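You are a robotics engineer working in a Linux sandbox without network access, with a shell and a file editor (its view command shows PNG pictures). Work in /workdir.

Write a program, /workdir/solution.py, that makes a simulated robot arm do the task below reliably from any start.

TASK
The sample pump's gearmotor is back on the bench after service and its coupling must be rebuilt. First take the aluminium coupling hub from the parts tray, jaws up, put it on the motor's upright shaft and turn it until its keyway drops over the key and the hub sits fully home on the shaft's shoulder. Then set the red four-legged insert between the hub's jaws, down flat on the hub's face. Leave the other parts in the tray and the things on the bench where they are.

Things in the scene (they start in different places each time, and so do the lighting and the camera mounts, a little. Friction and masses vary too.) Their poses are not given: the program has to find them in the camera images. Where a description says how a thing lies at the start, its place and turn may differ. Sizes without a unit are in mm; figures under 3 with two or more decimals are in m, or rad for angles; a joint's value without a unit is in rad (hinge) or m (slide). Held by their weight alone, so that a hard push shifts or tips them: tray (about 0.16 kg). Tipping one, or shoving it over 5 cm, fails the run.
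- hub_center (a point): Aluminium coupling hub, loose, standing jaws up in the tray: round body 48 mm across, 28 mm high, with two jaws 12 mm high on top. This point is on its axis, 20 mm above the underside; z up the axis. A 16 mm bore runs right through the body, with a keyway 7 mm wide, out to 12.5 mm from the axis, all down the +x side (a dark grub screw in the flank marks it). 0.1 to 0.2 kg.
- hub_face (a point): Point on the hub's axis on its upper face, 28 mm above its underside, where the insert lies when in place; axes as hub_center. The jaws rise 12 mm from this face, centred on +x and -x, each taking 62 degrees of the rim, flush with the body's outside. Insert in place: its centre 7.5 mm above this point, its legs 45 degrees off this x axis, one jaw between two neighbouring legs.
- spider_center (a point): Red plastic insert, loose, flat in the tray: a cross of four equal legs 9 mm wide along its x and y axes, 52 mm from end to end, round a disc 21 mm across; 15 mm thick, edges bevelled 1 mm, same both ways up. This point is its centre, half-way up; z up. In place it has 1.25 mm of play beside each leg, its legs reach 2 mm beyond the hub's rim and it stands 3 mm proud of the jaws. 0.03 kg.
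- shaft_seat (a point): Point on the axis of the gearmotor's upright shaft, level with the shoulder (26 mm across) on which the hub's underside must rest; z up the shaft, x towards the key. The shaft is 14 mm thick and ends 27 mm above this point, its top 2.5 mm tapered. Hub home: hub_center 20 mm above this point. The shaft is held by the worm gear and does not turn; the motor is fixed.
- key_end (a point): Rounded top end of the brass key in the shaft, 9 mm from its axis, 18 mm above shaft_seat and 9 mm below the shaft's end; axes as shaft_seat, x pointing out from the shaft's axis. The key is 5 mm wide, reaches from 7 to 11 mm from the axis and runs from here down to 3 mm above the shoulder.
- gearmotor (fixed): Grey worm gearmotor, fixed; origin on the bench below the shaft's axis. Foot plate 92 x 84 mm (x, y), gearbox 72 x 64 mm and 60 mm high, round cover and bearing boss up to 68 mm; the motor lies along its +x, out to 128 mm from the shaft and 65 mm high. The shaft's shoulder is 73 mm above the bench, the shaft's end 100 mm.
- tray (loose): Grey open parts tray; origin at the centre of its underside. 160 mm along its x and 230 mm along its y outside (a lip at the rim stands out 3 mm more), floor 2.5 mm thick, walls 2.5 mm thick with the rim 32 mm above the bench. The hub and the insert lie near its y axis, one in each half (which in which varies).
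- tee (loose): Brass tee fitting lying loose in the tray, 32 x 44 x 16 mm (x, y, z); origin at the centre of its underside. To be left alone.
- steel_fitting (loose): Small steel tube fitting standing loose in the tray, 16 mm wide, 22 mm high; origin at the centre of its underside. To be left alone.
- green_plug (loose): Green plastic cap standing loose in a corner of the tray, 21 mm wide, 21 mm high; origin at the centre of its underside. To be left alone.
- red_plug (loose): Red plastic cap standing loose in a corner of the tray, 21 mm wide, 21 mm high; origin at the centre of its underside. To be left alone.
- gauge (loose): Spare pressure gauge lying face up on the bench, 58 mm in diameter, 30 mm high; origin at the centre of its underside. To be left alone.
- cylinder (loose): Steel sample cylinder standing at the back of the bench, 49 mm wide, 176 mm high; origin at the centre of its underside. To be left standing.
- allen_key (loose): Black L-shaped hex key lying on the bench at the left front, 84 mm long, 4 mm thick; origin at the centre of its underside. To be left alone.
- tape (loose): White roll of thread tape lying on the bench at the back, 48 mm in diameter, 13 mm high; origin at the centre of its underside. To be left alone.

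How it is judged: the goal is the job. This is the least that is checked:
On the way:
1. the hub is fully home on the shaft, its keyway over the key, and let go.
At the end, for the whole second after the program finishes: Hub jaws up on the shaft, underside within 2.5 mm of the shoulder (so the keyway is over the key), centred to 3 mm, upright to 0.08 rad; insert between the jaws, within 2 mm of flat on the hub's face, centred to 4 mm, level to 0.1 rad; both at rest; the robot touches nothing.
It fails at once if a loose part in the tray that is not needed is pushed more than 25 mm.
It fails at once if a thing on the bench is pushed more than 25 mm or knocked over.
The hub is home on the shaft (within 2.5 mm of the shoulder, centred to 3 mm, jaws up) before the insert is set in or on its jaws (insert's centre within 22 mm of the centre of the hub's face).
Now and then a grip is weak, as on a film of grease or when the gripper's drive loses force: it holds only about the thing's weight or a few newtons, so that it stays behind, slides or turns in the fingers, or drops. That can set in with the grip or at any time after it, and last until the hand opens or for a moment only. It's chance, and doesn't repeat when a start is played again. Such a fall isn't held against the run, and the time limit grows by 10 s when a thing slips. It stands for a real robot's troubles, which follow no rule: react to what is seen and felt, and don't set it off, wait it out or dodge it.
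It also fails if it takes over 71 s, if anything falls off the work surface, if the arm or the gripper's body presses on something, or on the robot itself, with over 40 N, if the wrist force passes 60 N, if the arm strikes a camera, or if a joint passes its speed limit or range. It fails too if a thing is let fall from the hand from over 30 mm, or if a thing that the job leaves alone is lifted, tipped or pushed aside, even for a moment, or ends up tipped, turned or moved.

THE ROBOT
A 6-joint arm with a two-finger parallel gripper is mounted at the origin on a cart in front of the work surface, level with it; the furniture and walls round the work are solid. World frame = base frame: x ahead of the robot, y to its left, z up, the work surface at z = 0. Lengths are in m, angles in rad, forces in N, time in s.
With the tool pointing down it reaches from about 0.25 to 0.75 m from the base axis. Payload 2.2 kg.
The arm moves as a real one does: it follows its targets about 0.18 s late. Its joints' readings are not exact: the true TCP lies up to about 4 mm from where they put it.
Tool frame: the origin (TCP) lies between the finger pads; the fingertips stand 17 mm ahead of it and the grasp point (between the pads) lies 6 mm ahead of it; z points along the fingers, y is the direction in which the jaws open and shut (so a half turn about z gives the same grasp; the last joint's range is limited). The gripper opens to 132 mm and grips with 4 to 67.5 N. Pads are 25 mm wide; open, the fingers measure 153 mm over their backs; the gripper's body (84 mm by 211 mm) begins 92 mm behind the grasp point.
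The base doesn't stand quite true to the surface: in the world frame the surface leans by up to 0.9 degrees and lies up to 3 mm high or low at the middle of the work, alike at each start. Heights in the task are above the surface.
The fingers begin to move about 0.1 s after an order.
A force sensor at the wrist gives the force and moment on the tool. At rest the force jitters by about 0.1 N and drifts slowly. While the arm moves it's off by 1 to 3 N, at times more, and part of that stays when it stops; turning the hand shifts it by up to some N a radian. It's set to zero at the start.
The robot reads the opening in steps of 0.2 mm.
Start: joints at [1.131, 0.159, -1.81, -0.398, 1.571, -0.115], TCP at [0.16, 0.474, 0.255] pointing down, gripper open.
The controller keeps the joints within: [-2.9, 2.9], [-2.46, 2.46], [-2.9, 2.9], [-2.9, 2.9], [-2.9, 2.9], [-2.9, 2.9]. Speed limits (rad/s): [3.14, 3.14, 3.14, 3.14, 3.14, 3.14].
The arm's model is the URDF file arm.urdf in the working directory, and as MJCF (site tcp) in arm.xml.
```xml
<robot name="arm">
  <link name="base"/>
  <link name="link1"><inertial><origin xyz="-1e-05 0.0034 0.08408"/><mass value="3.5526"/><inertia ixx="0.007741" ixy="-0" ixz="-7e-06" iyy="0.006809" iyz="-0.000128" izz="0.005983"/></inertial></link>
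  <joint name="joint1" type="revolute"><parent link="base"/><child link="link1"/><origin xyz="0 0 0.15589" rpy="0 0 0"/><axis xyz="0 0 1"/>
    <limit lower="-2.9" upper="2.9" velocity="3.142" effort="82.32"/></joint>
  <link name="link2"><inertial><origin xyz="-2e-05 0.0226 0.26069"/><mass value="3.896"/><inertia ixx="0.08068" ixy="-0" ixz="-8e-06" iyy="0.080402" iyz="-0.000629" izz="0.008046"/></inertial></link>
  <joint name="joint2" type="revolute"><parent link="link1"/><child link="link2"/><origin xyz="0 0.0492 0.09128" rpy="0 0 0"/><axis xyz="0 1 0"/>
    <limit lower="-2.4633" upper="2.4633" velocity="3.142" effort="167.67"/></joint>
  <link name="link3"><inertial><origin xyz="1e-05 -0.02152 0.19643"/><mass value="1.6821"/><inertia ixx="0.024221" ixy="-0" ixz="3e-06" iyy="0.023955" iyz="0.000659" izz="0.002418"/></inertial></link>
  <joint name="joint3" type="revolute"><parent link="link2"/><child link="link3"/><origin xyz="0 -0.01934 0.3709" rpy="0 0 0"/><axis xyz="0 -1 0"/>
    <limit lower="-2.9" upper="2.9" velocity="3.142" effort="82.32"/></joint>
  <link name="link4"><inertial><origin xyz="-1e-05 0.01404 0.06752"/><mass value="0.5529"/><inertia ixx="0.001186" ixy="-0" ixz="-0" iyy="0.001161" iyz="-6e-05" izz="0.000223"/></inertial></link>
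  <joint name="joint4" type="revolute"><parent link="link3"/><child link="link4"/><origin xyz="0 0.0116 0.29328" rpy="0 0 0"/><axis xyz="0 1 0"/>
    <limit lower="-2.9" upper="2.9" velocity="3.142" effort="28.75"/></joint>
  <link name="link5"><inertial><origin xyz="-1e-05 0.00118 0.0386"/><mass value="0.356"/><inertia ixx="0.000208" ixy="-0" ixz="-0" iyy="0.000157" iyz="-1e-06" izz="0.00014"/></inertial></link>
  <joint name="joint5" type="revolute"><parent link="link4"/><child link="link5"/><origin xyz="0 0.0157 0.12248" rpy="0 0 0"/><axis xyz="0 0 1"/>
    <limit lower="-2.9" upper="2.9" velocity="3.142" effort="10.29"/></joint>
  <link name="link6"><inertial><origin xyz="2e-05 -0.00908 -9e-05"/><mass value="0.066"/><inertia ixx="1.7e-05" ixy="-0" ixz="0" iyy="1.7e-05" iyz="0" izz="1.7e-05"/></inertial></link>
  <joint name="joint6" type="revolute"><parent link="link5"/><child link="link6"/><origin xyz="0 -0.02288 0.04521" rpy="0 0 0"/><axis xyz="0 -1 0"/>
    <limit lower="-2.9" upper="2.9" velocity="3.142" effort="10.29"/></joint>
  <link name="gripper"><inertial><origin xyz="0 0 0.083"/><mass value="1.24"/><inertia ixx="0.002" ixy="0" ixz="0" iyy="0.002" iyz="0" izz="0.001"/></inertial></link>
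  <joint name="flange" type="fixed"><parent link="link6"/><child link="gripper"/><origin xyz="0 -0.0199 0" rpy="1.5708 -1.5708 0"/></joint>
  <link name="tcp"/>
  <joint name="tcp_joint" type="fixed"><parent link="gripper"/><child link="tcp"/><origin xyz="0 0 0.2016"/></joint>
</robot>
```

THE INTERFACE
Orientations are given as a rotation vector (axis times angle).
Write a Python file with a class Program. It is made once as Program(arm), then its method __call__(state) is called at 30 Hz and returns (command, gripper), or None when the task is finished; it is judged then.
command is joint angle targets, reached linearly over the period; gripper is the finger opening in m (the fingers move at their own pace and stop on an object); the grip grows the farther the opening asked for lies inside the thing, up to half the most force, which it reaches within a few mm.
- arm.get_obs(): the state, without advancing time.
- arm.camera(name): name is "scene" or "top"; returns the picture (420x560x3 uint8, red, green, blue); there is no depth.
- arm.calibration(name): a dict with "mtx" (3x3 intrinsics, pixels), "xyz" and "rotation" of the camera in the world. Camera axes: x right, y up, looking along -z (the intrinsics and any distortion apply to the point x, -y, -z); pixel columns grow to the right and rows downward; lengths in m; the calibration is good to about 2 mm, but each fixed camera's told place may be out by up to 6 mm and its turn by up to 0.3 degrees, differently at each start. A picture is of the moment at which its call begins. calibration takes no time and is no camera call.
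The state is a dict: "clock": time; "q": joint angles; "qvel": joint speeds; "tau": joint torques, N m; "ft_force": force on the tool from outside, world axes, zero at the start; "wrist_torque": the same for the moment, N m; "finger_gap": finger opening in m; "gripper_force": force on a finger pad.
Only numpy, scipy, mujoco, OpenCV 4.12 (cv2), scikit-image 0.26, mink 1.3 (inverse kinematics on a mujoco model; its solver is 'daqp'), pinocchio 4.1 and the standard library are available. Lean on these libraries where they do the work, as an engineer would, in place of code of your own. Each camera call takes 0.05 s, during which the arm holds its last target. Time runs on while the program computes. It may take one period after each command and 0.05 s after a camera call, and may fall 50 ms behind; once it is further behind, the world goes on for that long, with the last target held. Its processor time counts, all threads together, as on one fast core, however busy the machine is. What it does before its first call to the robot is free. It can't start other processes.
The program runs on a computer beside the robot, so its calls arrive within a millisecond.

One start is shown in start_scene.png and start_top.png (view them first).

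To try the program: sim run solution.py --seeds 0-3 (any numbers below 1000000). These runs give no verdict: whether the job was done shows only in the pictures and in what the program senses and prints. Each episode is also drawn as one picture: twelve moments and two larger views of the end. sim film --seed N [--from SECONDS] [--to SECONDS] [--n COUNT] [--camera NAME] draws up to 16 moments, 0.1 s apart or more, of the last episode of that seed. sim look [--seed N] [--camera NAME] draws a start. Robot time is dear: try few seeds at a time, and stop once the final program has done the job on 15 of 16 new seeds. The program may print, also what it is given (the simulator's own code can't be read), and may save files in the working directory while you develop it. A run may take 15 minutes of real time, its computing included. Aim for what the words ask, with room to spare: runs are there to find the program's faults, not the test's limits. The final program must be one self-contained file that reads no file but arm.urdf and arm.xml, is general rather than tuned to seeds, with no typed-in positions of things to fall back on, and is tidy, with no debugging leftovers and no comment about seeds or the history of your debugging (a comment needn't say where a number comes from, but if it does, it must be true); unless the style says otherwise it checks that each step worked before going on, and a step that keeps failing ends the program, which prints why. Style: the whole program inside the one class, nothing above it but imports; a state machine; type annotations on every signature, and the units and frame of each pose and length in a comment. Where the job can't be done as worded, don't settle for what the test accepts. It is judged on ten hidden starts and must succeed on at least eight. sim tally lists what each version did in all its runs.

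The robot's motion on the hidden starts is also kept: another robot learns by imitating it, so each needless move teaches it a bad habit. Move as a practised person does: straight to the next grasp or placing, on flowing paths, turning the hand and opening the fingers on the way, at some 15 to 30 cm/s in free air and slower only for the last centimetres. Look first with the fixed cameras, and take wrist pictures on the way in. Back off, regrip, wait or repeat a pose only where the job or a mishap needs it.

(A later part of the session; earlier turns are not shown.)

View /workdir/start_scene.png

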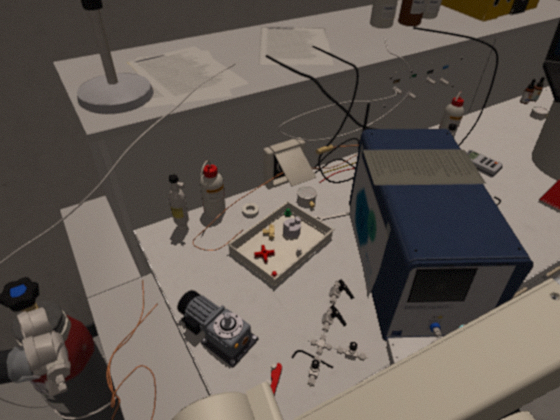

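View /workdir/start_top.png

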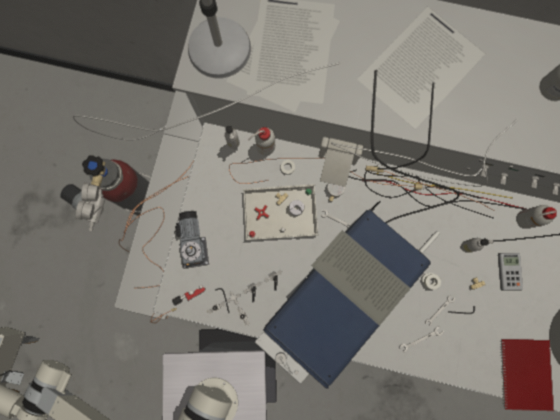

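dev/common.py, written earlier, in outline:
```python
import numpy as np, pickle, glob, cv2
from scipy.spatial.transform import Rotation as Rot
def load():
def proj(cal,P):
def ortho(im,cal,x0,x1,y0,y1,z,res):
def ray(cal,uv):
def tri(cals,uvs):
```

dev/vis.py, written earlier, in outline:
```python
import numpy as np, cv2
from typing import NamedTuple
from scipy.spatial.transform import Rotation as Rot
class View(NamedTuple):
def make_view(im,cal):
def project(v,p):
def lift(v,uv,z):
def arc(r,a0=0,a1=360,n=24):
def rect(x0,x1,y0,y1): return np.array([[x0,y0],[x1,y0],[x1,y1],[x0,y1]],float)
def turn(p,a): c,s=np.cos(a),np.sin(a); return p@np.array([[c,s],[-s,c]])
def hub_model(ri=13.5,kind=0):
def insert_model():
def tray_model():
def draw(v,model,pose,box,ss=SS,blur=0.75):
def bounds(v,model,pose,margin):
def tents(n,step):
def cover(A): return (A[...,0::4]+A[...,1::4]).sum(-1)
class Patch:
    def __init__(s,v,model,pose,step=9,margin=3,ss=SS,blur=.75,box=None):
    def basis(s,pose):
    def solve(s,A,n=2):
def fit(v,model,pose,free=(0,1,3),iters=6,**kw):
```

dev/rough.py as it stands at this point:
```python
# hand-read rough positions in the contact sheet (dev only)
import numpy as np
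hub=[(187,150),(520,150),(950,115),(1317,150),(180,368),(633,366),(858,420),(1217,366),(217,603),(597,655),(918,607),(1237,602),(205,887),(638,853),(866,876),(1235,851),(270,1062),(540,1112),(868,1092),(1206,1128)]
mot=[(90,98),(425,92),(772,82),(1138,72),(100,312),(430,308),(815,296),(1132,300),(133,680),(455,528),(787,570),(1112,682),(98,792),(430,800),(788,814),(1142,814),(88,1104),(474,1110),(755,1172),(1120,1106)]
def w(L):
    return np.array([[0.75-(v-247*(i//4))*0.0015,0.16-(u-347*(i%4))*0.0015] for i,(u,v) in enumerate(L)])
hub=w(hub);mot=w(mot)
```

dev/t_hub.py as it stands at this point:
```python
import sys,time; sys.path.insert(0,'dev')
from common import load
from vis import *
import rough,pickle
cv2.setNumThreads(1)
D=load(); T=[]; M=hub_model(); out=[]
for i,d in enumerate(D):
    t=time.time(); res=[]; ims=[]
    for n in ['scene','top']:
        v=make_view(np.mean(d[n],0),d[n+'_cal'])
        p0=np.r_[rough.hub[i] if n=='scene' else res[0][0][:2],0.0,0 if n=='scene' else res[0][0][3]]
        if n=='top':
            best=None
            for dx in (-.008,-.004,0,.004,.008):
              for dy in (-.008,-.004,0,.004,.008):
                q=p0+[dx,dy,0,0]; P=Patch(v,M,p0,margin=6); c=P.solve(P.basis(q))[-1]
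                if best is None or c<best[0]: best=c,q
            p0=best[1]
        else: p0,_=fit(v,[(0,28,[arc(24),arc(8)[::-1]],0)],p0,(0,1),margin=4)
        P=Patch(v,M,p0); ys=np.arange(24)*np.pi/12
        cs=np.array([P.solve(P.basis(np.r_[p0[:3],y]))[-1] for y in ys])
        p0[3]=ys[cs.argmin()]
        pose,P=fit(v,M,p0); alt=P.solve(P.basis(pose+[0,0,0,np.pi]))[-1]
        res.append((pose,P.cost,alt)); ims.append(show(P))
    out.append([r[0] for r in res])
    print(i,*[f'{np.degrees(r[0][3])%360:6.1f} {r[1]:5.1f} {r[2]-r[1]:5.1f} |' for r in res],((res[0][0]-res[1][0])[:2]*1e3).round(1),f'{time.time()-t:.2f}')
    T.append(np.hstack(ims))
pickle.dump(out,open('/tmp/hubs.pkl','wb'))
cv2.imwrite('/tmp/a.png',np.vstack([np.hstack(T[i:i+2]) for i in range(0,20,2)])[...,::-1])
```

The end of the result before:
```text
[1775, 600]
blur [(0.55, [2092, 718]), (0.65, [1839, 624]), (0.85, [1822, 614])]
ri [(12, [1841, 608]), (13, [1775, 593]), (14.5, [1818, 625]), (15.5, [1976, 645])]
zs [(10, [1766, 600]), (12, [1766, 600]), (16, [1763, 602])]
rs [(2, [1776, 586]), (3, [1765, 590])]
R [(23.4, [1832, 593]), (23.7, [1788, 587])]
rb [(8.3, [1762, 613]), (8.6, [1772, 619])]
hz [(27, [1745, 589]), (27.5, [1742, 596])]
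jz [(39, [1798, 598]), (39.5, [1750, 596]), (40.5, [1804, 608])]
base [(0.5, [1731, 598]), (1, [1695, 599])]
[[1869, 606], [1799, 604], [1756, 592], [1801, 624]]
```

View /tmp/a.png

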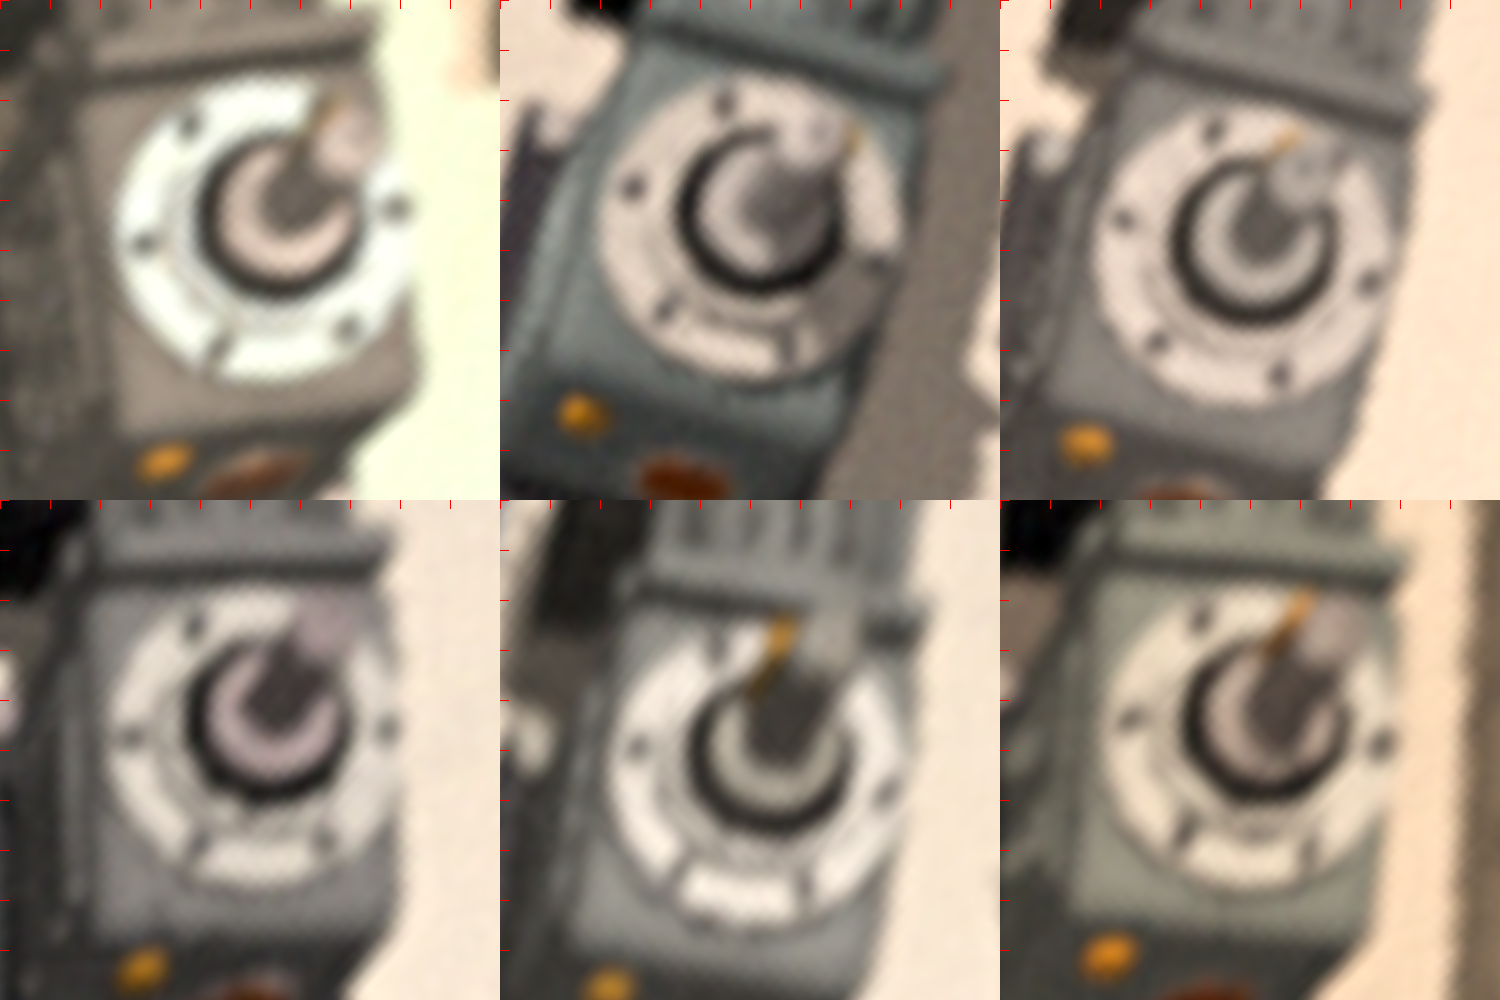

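```bash
cd /workdir; cat >> dev/vis.py <<'E'
def shaft_model(rc=30,zc=63,rb=20,zb=68,rs=16.5,zs=68.5,key=False,ztop=100):
    m=[(60,zc,[arc(rc)],0),(zc,zb,[arc(rb)],0),(zb,zs,[arc(rs)],1),(zs,73,[arc(13)],2)]
    if key: m+=[(73,76,[arc(7,n=12)],2),(76,90.5,[rect(7,11,-2.5,2.5)],3),(76,97.5,[arc(7,n=12)],2)]
    else: m+=[(73,97.5,[arc(7,n=12)],2)]
    return m+[(97.5,ztop,[arc(5.8,n=12)],2)]
E
cat > dev/t_mot.py <<'E'
import sys,time; sys.path.insert(0,'dev')
from common import load
from vis import *
import rough,pickle
cv2.setNumThreads(1)
D=load(); T=[]; M=shaft_model(); out=[]; H=pickle.load(open('/tmp/hubs.pkl','rb'))
V=[[make_view(np.mean(d[n],0),d[n+'_cal']) for n in ['scene','top']] for d in D]
for i,d in enumerate(D):
    c=d['scene_cal']['xyz']; P=np.r_[rough.mot[i],.02]; P=c+(P-c)*(c[2]-0.073)/(c[2]-0.02)
    a,pa=fit(V[i][0],M,np.r_[P[:2],0,0],(0,1),margin=4); a,pa=fit(V[i][0],M,a,(0,1),margin=2)
    b,pb=fit(V[i][1],M,a-H[i][0]+H[i][1],(0,1),margin=4); b,pb=fit(V[i][1],M,b,(0,1),margin=2)
    out.append([a,b]); print(i,((a-b)[:2]*1e3).round(1),((a-b-H[i][0]+H[i][1])[:2]*1e3).round(1))
    T.append(np.hstack([show(pa),show(pb)]))
pickle.dump(out,open('/tmp/mots.pkl','wb'))
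cv2.imwrite('/tmp/a.png',np.vstack([np.hstack(T[i:i+2]) for i in range(0,12,2)])[...,::-1])
from scipy.optimize import minimize
idx=(0,3,4,5,7,8,9,10,12,15,17,18)
PP={(i,c):Patch(V[i][c],M,out[i][c],margin=2) for i in idx for c in (0,1)}
def tot(**k):
    m=shaft_model(**k); return sum(fit(V[i][c],m,out[i][c],(0,1),iters=2,margin=2,box=PP[i,c].box)[1].cost/1 for i in idx for c in (0,))
par=dict(rc=30,zc=63,rb=20,zb=68,rs=16.5,zs=68.5)
for rep in range(2):
  for k in par:
    cs=[tot(**{**par,k:par[k]+d}) for d in (-1,-.5,0,.5,1)]; print(k,par[k],np.round(cs)); par[k]+=(-1,-.5,0,.5,1)[np.argmin(cs)]
print(par)
E
OMP_NUM_THREADS=1 python dev/t_mot.py
```

View /tmp/a.png

```text
0 [3.8 4.7] [-1.4  1.6]
1 [ 7.1 -7.8] [-0.9  0.1]
2 [-9.2  3.4] [ 0.3 -2.9]
3 [-7.9 -3.5] [0.8 0.7]
4 [ 6.4 -1.6] [-1.  2.]
5 [ 6.5 -0. ] [-2.2  2.2]
6 [6.9 1.8] [-0.2  1.5]
7 [-7.1 -0.4] [-0.  -0.4]
8 [5.5 0.4] [-3.8  3.2]
9 [-9.4  0.3] [-0.6  0.3]
10 [ 2.9 -3.1] [ 0.6 -0.4]
11 [ 3.8 -0.5] [-2.6  0.1]
12 [-3.8 -7.3] [-4.3  0.7]
13 [-5.5 -4.5] [ 0.3 -0.1]
14 [ 5.3 -3.6] [-0.  -0.5]
15 [-1.2 -6.9] [ 1.  -0.7]
16 [3.5 9.6] [ 1.4 -1.4]
17 [11.1 -1. ] [-0.8  0.7]
18 [-1.2 -7.5] [0.4 0.6]
19 [-6.2 -6.3] [-0.6  0.5]
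rc 30 [5843. 5781. 6109. 6685. 7546.]
zc 63 [6133. 6006. 5781. 5763. 5851.]
rb 20 [6021. 5924. 5763. 5779. 5901.]
zb 68 [5872. 5871. 5763. 5795. 5782.]
rs 16.5 [6836. 6317. 5763. 5631. 5990.]
zs 68.5 [5982. 5740. 5631. 5585. 5603.]
rc 29.5 [5868. 5612. 5585. 5866. 6391.]
zc 63.5 [5835. 5678. 5585. 5598. 5809.]
rb 20 [5894. 5669. 5585. 5577. 5576.]
zb 68 [5724. 5610. 5576. 5663. 5658.]
rs 17.0 [6419. 5789. 5576. 5816. 6260.]
zs 69.0 [5700. 5639. 5576. 5642. 5719.]
{'rc': 29.5, 'zc': 63.5, 'rb': 21, 'zb': 68, 'rs': 17.0, 'zs': 69.0}
```

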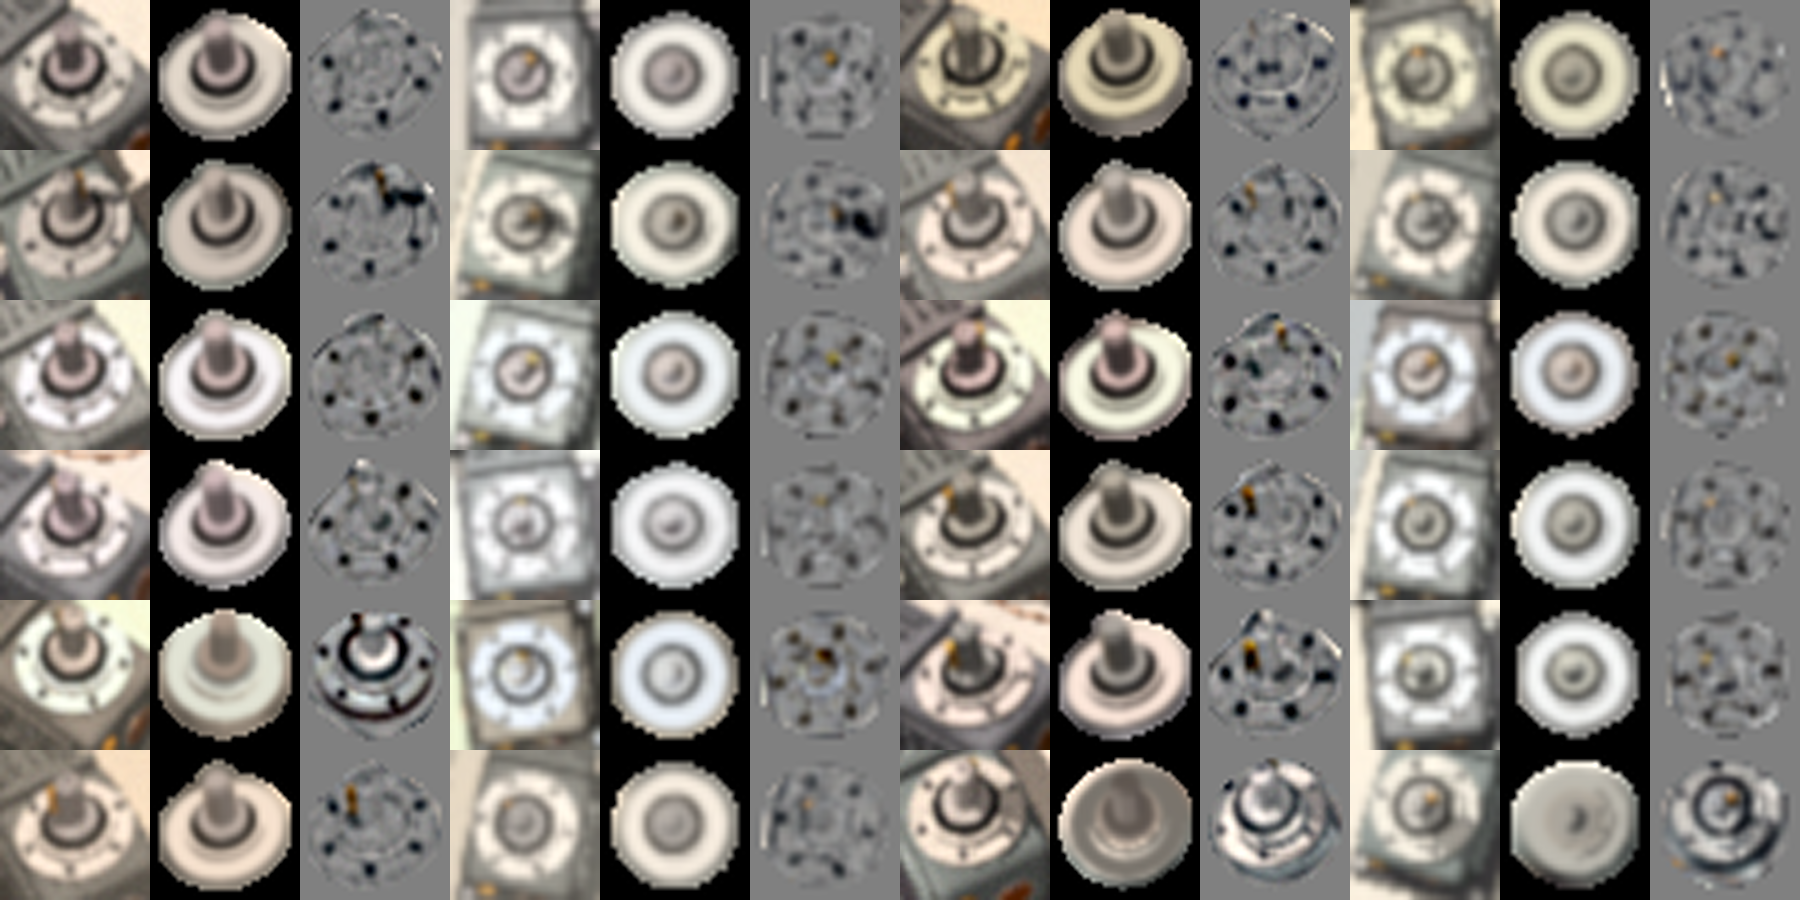

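```bash
cd /workdir; cat >> dev/vis.py <<'E'
def finger_model(gap,eye_side,t=10.5,pt=2.5,ph=50,w=12.5,pw=12.5,p0=0,h=62):
    g=gap*500; m=[]
    def f(s,a,b,w): r=rect(-w,w,g+a,g+b); return r if s>0 else -r
    s=-eye_side
    m+=[(0,h,[f(s,pt,t,w)],0),(p0,ph,[f(s,0,pt,pw)],1),(ph,h,[f(s,0,pt,w)],0)]
    m+=[(p0,ph,[f(-s,0,pt,pw)],1),(ph,h,[f(-s,0,pt,w)],0),(0,h,[f(-s,pt,t,w)],0)]
    return m
E
cat > dev/t_f.py <<'E'
import sys,time; sys.path.insert(0,'dev')
from vis import *
import pickle
log,pics=pickle.load(open('data/ex1.pkl','rb'))
T=[]
for p in pics[1:]:
    v=make_view(p['scene'],p['scene_cal']); pose=p['p']-[0,0,.017,0]
    side=np.sign(turn(v.eye[:2]-pose[:2],-pose[3])[1]); M=finger_model(p['st']['finger_gap'],side)
    u,w=project(v,pose[:3]+[0,0,.03]).round().astype(int); box=(u-28,w-28,56,56)
    im=v.image[w-28:w+28,u-28:u+28]
    big=cv2.resize(np.clip(im*2.2,0,255).astype(np.uint8),None,fx=10,fy=10,interpolation=cv2.INTER_CUBIC)
    g=p['st']['finger_gap']/2
    for s in (1,-1):
        P=np.array([[-.0125,s*g,0],[.0125,s*g,0],[.0125,s*g,.05],[-.0125,s*g,.05]]); P[:,:2]=turn(P[:,:2],pose[3])
        cv2.polylines(big,[((project(v,P+pose[:3])-box[:2]+.5)*10).astype(np.int32)],True,(0,255,0),1)
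    T.append(big)
cv2.imwrite('/tmp/a.png',np.vstack([np.hstack(T[i:i+3]) for i in range(0,9,3)])[...,::-1])
E
python dev/t_f.py
```

View /tmp/a.png

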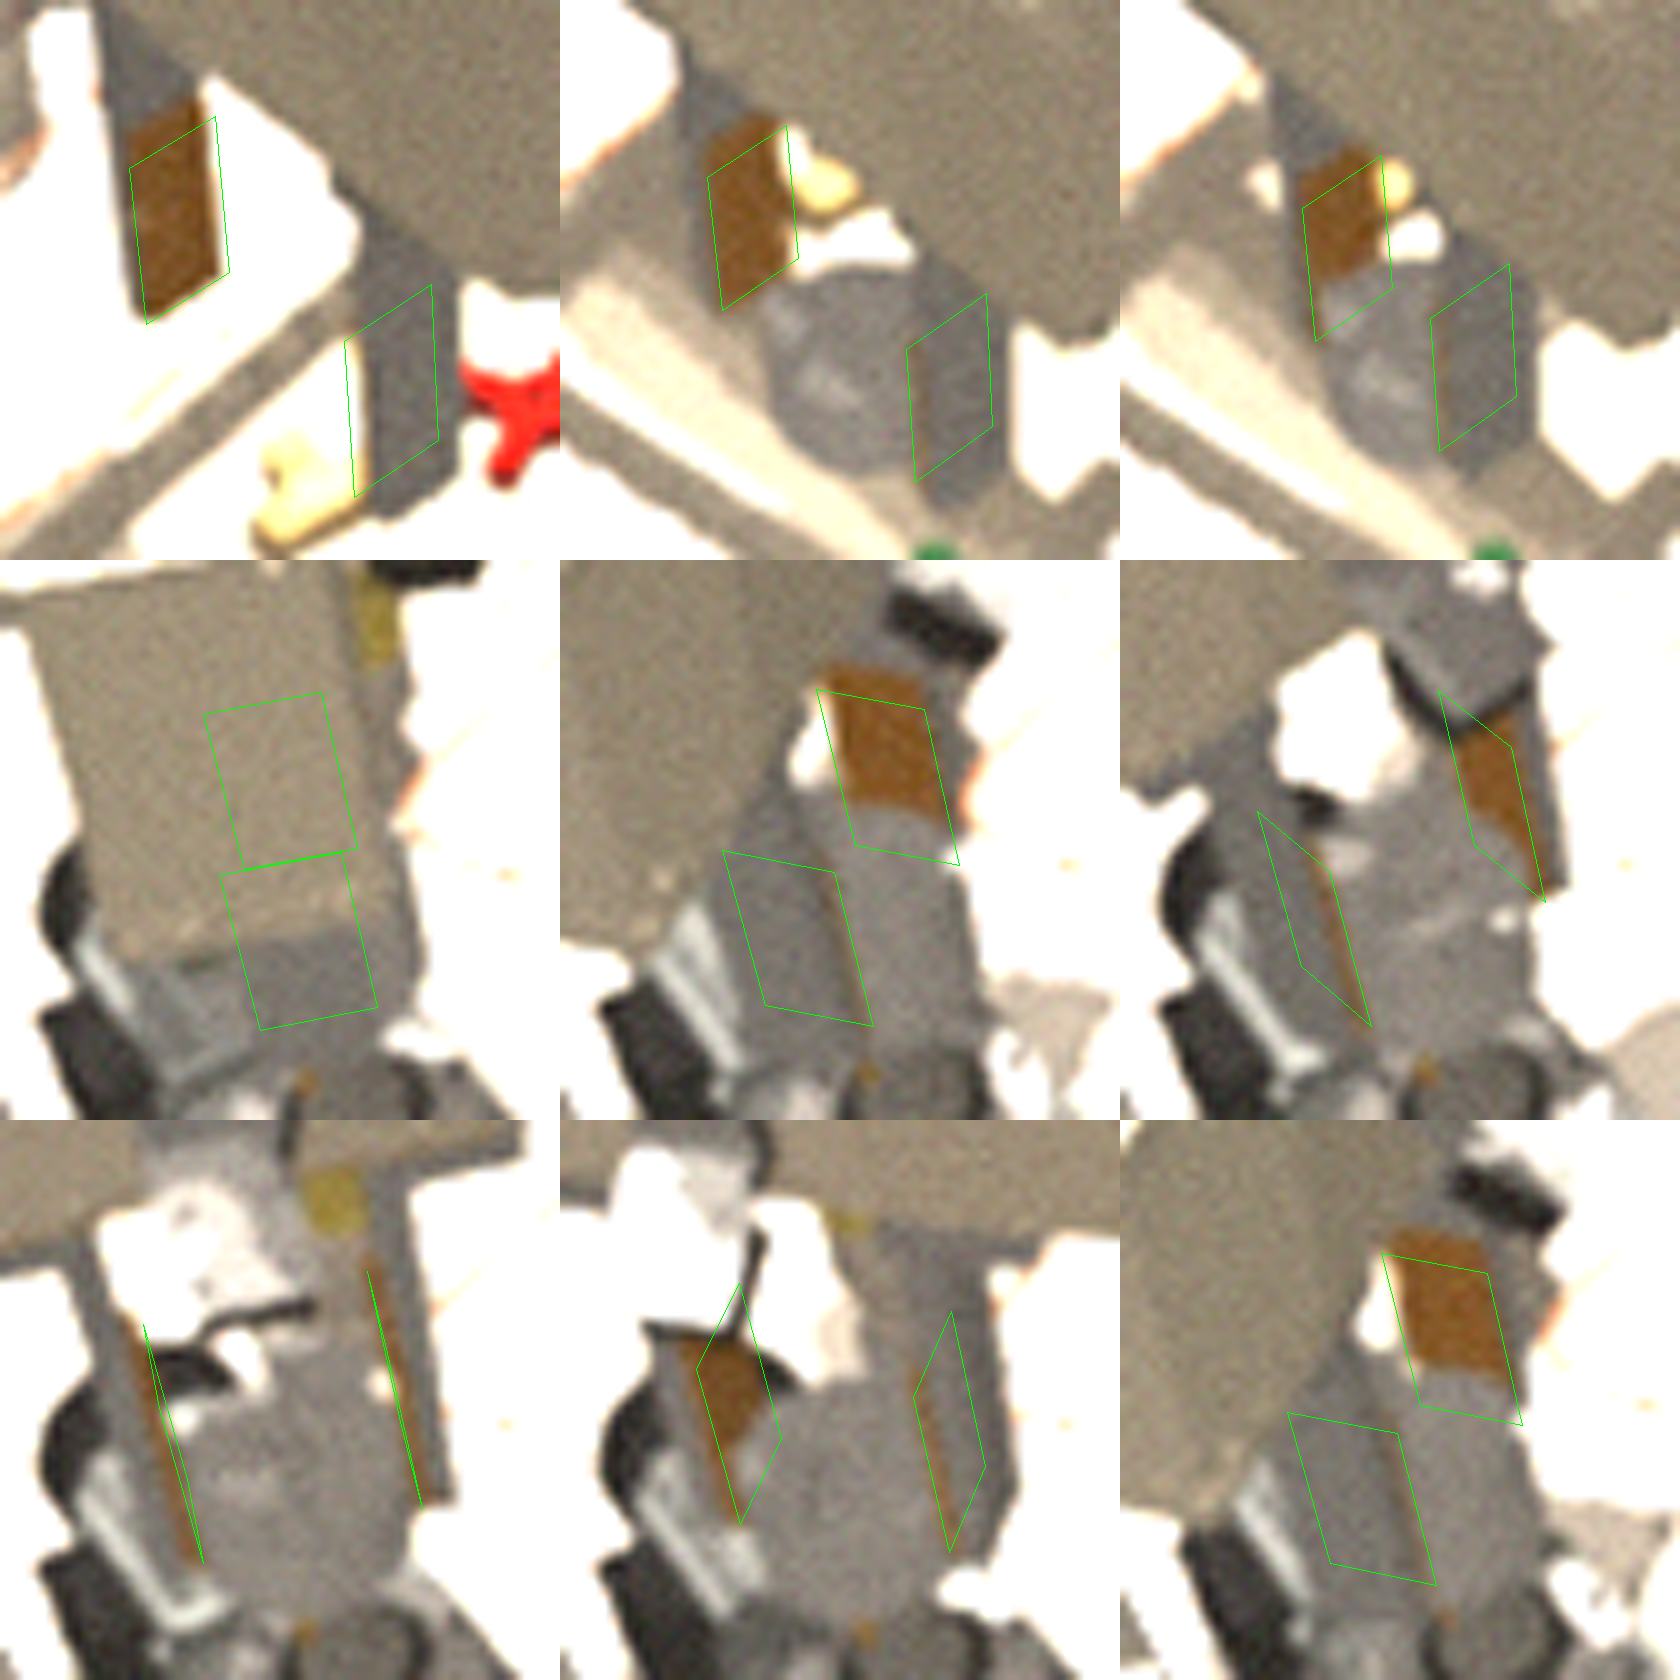

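```bash
cd /workdir; sed -i 's/def shaft_model(rc=30,zc=63,rb=20,zb=68,rs=16.5,zs=68.5/def shaft_model(rc=29.7,zc=63.5,rb=20.5,zb=68,rs=17,zs=69/' dev/vis.py; cat >> dev/vis.py <<'E'
def nadir(v,centre,z,half,res):
    """view from the same eye straight down; the plane z is shown at res m/px about centre"""
    n=int(round(half/res)); f=(v.eye[2]-z)/res; c=(v.eye[:2]-centre)/res
    K=np.array([[f,0,n+c[0]],[0,f,n-c[1]],[0,0,1]]); R=np.diag([1.,-1,-1])
    P=K@np.c_[R,-R@v.eye]
    im=cv2.warpPerspective(v.image,P[:,:3]@np.linalg.inv(v.P[:,:3]),(2*n+1,2*n+1),flags=cv2.INTER_LINEAR,borderMode=cv2.BORDER_REPLICATE)
    return View(im,P,v.eye)
def feat(im,kind):
    r,g,b=np.moveaxis(im+8,-1,0)
    if kind=='grey': return np.log(r+g+b)
    if kind=='red': return np.clip((r-np.maximum(g,b))/r-.2,0,.35)*3
    if kind=='green': return np.clip((g-np.maximum(r,b))/g-.05,0,.3)*3
    if kind=='yellow': return np.clip(np.log(g/b),None,1)*2
def search(v,model,pose,zref,radius,yaws,shades,kind='grey',res=.002,margin=2,floor=.05):
    """best score map over yaws -> (score, yaw index, xy grid)"""
    size=max(np.hypot(*r.T).max()*1e-3+max(abs(z0*1e-3-zref),abs(z1*1e-3-zref))*1.2 for z0,z1,rs,_ in model for r in rs)+(margin+2)*res
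    k=int(size/res); n=int(radius/res)
    nv=nadir(v,pose[:2],pose[2]+zref,(k+n)*res,res); F=feat(nv.image,kind).astype(np.float32); F-=F.mean()
    S=[]
    for y in yaws:
        A=draw(nv,model,np.r_[pose[:3],y],(n,n,2*k+1,2*k+1),2,.9)
        T=A[...,0::4]@np.float32(shades)[:,0]+A[...,1::4]@np.float32(shades)[:,1]
        m=cv2.dilate((cover(A)>.3).astype(np.uint8),cv2.getStructuringElement(cv2.MORPH_ELLIPSE,(2*margin+1,)*2)).astype(np.float32); m/=m.sum()
        T=(T-(T*m).sum()); T=T*m/np.sqrt((T*T*m).sum())
        c,a,b=[cv2.matchTemplate(f,t,cv2.TM_CCORR) for f,t in ((F,T),(F,m),(F*F,m))]
        S.append(c/np.sqrt(np.maximum(b-a*a,0)+floor**2))
    S=np.array(S); g=np.arange(-n,n+1)*res
    return S,np.stack(np.meshgrid(pose[0]+g,pose[1]-g),-1)
def best(S,XY,z,yaws,ok=None):
    if ok is not None: S=np.where(ok,S,-1)
    k,i,j=np.unravel_index(S.argmax(),S.shape)
    far=np.linalg.norm(XY-XY[i,j],axis=-1)>.015
    return np.r_[XY[i,j],z,yaws[k]],S[k,i,j],(S.max(0)[far].max() if far.any() else 0)
def hub_model():
    bore=np.vstack([arc(8.2,25,335,12),[[12.5,-3.5],[12.5,3.5]]])[::-1]
    jaw=np.vstack([arc(24,-31,31,6),arc(13.8,-20.4,20.4,3)[::-1]])
    return [(0.8,16.5,[arc(24),bore],0),(11.5,16.5,[rect(23.5,24.3,-2.7,2.7)],1),(16.5,27.7,[arc(24),bore],0),(27.7,39.7,[jaw,-jaw],0)]
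def tee_model():
    return [(0,16,[np.array([[-16,-22],[0,-22],[0,-8],[16,-8],[16,8],[0,8],[0,22],[-16,22.]])],0)]
def post(r,h): return [(0,h,[arc(r,n=12)],0)]
E
cat > dev/t_all.py <<'E'
import sys,time; sys.path.insert(0,'dev')
from common import load,ortho,proj
from vis import *
import pickle
cv2.setNumThreads(1)
D=load(); T=[]; R=[]
HUB=hub_model(); INS=insert_model(); TRAY=tray_model(); SH_=shaft_model()
for i,d in enumerate(D):
    t=time.time(); s,tp=[make_view(np.mean(d[n][:2],0),d[n+'_cal']) for n in ['scene','top']]; log=[]
    def S(v,m,p,zr,rad,ys,sh,ok=None,**k):
        sc,XY=search(v,m,np.array(p,float),zr,rad,ys,sh,**k); a,b,c=best(sc,XY,p[2],ys,None if ok is None else ok(XY)); log.append(f'{b:.2f}/{c:.2f}'); return a
    reach=lambda XY:(abs(np.linalg.norm(XY,axis=-1)-.5)<.28)
    MS=[[.6,0],[-1,-1],[.3,-.3]]
    GB=[(59,60,[arc(33)],3)]
    m=S(tp,GB+SH_,[.5,0,0],.068,.4,[0],MS+[[-.1,-.1]],reach,res=.003,margin=0)
    m2=S(s,GB+SH_,m,.068,.02,[0],MS+[[-.1,-.1]],res=.0015,margin=0)
    ins=S(tp,INS,[.5,0,.0025],.015,.4,np.radians(np.arange(0,90,15)),[[1,1]],reach,kind='red',res=.003,margin=4,floor=.1)
    tray=S(s,TRAY,np.r_[ins[:2],0],.016,.10,np.radians(np.arange(-90,90,4)),[[0,-.8],[0,0]],res=.004,margin=1)
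    tray,pt=fit(s,TRAY,tray,ss=2,step=60,margin=2,iters=5)
    inside=lambda XY,a,b:(abs(turn(XY-tray[:2],-tray[3]))<[a,b]).all(-1)
    hub=S(s,HUB,np.r_[tray[:2],.0025],.028,.11,np.radians(np.arange(0,180,22.5)),[[0,-.7],[-.7,-.7]],lambda XY:inside(XY,57,92))
    apart=lambda XY,ps,r:np.all([np.linalg.norm(XY-p[:2],axis=-1)>r for p in ps],0)
    ins2=S(s,INS,ins,.015,.02,[ins[3]],[[1,1]],kind='red',margin=4,floor=.1)
    c=np.r_[tray[:2],.0025]
    tee=S(s,tee_model(),c,.012,.11,np.radians(np.arange(0,360,20)),[[1,1]],lambda XY:inside(XY,68,103)&apart(XY,[hub,ins2],30),kind='yellow',res=.003)
    gr=S(s,post(9,21),c,.015,.13,[0],[[1,1]],lambda XY:inside(XY,72,107),kind='green',res=.003)
    rd=S(s,post(9,21),c,.015,.13,[0],[[1,1]],lambda XY:inside(XY,72,107)&apart(XY,[ins2],36),kind='red',res=.003)
    st=S(s,post(7,20),c,.015,.11,[0],[[-.2,-.7]],lambda XY:inside(XY,70,105)&apart(XY,[hub,ins2,tee],32)&apart(XY,[gr,rd],20),margin=3)
    print(i,*log,f'{time.time()-t:.2f}',*[(turn(p[:2]-tray[:2],-tray[3])*1e3).round() for p in (hub,ins2,tee,st,gr)])
    R.append(dict(m=m2,mt=m,hub=hub,ins=ins2,tray=tray,tee=tee,st=st,gr=gr,rd=rd))
    k=4; u,v=project(s,np.r_[(tray[:2]*2+m[:2])/3,0]).round().astype(int); u0,v0=u-85,v-55
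    im=cv2.resize(d['scene'][0][v0:v0+120,u0:u0+160],(480,360),interpolation=cv2.INTER_CUBIC)
    for mod,p in ((SH_[:1],m2),(INS,ins2),(TRAY[2:],tray),(HUB[2:],hub),(tee_model(),tee),(post(10,21),gr),(post(10,21),rd),(post(8,22),st)):
        for z0,z1,rs,_ in mod:
            for r in rs: cv2.polylines(im,[((project(s,np.c_[turn(r*1e-3,p[3]),np.full(len(r),z1*1e-3)]+p[:3])-[u0,v0]+.5)*3).astype(np.int32)],True,(0,80,255),1)
    T.append(im)
pickle.dump(R,open('/tmp/all.pkl','wb'))
cv2.imwrite('/tmp/a.png',np.vstack([np.hstack(T[i:i+4]) for i in range(0,20,4)])[...,::-1])
E
OMP_NUM_THREADS=1 python dev/t_all.py
```

View /tmp/a.png

```text
0 0.77/0.48 0.88/0.12 0.80/0.55 0.66/0.40 0.89/0.61 0.86/0.29 -1.00/-1.00 0.48/0.24 -1.00/-1.00 -1.00/-1.00 0.29 [-2. 63.] [ -6. -57.] [-89. 124.] [-91. 126.] [-61.  95.]
1 0.81/0.39 0.84/0.07 0.82/0.56 0.68/0.39 0.94/0.63 0.88/0.29 -1.00/-1.00 0.51/0.21 -1.00/-1.00 -1.00/-1.00 0.29 [-4. 62.] [ -9. -64.] [-105.  111.] [-107.  113.] [-57.  92.]
2 0.63/0.39 0.74/0.34 0.83/0.59 0.51/0.39 0.69/0.64 0.85/0.24 -1.00/-1.00 0.89/0.30 -1.00/-1.00 -1.00/-1.00 0.29 [  75. -102.] [-0. 63.] [-77. 132.] [-79. 134.] [ 63. -91.]
3 0.77/0.37 0.86/0.18 0.84/0.57 0.68/0.45 0.87/0.59 0.86/0.23 -1.00/-1.00 0.45/0.18 -1.00/-1.00 -1.00/-1.00 0.28 [ 10. -57.] [11. 50.] [-121.   93.] [-124.   94.] [-59.  98.]
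4 0.74/0.47 0.86/0.18 0.77/0.56 0.76/0.47 0.92/0.61 0.84/0.28 -1.00/-1.00 0.89/0.29 -1.00/-1.00 -1.00/-1.00 0.27 [-1. 66.] [ 14. -50.] [-130.   80.] [-133.   81.] [ 60. -97.]
5 0.79/0.50 0.84/0.16 0.80/0.58 0.71/0.40 0.88/0.61 0.86/0.29 -1.00/-1.00 0.44/0.39 -1.00/-1.00 -1.00/-1.00 0.28 [ -2. -58.] [-2. 68.] [-92. 122.] [-93. 124.] [-60.  90.]
6 0.76/0.44 0.85/0.08 0.72/0.58 0.65/0.48 0.88/0.65 0.85/0.28 -1.00/-1.00 0.87/0.35 -1.00/-1.00 -1.00/-1.00 0.28 [ 1. 55.] [ 12. -56.] [-53. 143.] [-54. 146.] [ 65. -96.]
7 0.76/0.45 0.83/0.21 0.79/0.57 0.74/0.41 0.92/0.63 0.83/0.26 -1.00/-1.00 0.46/0.25 -1.00/-1.00 -1.00/-1.00 0.29 [-7. 59.] [ 16. -53.] [-98. 117.] [-100.  119.] [-58.  92.]
8 0.79/0.39 0.86/0.13 0.79/0.58 0.73/0.46 0.90/0.61 0.84/0.26 -1.00/-1.00 0.47/0.36 -1.00/-1.00 -1.00/-1.00 0.28 [-9. 55.] [ -7. -58.] [-118.   97.] [-120.   99.] [-60.  97.]
9 0.73/0.38 0.80/0.20 0.81/0.58 0.69/0.42 0.91/0.61 0.85/0.21 -1.00/-1.00 0.50/0.24 -1.00/-1.00 -1.00/-1.00 0.31 [ -5. -54.] [-14.  67.] [-110.  106.] [-112.  108.] [-61.  95.]
10 0.81/0.38 0.84/0.14 0.82/0.57 0.66/0.47 0.91/0.66 0.89/0.29 -1.00/-1.00 0.37/0.28 -1.00/-1.00 -1.00/-1.00 0.28 [ 1. 66.] [-11. -56.] [-148.   39.] [-150.   40.] [-54.  93.]
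11 0.61/0.46 0.73/0.24 0.87/0.58 0.37/0.35 0.66/0.64 0.92/0.31 -1.00/-1.00 0.84/0.44 -1.00/-1.00 -1.00/-1.00 0.27 [83. 85.] [90. 90.] [102. 114.] [103. 116.] [68. 25.]
12 0.74/0.39 0.85/0.07 0.80/0.56 0.71/0.52 0.92/0.63 0.86/0.21 -1.00/-1.00 0.52/0.11 -1.00/-1.00 -1.00/-1.00 0.28 [ -2. -49.] [-13.  56.] [-62. 140.] [-63. 142.] [-65.  99.]
13 0.76/0.40 0.87/0.18 0.79/0.57 0.66/0.55 0.86/0.67 0.88/0.30 -1.00/-1.00 0.89/0.38 -1.00/-1.00 -1.00/-1.00 0.27 [ -0. -64.] [-13.  60.] [-54. 143.] [-55. 145.] [ 63. -94.]
14 0.79/0.44 0.81/0.09 0.84/0.57 0.64/0.38 0.85/0.59 0.88/0.28 -1.00/-1.00 0.37/0.22 -1.00/-1.00 -1.00/-1.00 0.26 [ 5. 63.] [ -9. -58.] [-123.   91.] [-125.   93.] [-62.  94.]
15 0.78/0.45 0.83/0.11 0.78/0.57 0.67/0.42 0.89/0.60 0.85/0.31 -1.00/-1.00 0.48/0.38 -1.00/-1.00 -1.00/-1.00 0.26 [ 2. 66.] [ -4. -65.] [-74. 134.] [-75. 136.] [-61.  92.]
16 0.74/0.43 0.80/0.14 0.79/0.57 0.69/0.41 0.84/0.66 0.86/0.29 -1.00/-1.00 0.53/0.20 -1.00/-1.00 -1.00/-1.00 0.26 [  4. -64.] [-10.  60.] [-60. 140.] [-61. 143.] [-61.  89.]
17 0.76/0.40 0.84/0.12 0.82/0.58 0.67/0.42 0.89/0.61 0.91/0.30 -1.00/-1.00 0.48/0.34 -1.00/-1.00 -1.00/-1.00 0.25 [-13.  69.] [  2. -56.] [-113.  103.] [-115.  105.] [-55.  94.]
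18 0.77/0.38 0.89/0.15 0.81/0.58 0.65/0.41 0.88/0.59 0.85/0.27 -1.00/-1.00 0.40/0.27 -1.00/-1.00 -1.00/-1.00 0.26 [11. 67.] [  8. -55.] [-83. 128.] [-84. 131.] [-60.  93.]
19 0.80/0.51 0.87/0.12 0.77/0.57 0.67/0.45 0.93/0.59 0.87/0.25 -1.00/-1.00 0.90/0.34 -1.00/-1.00 -1.00/-1.00 0.27 [-2. 63.] [ -2. -61.] [-129.   82.] [-131.   84.] [ 61. -97.]
```

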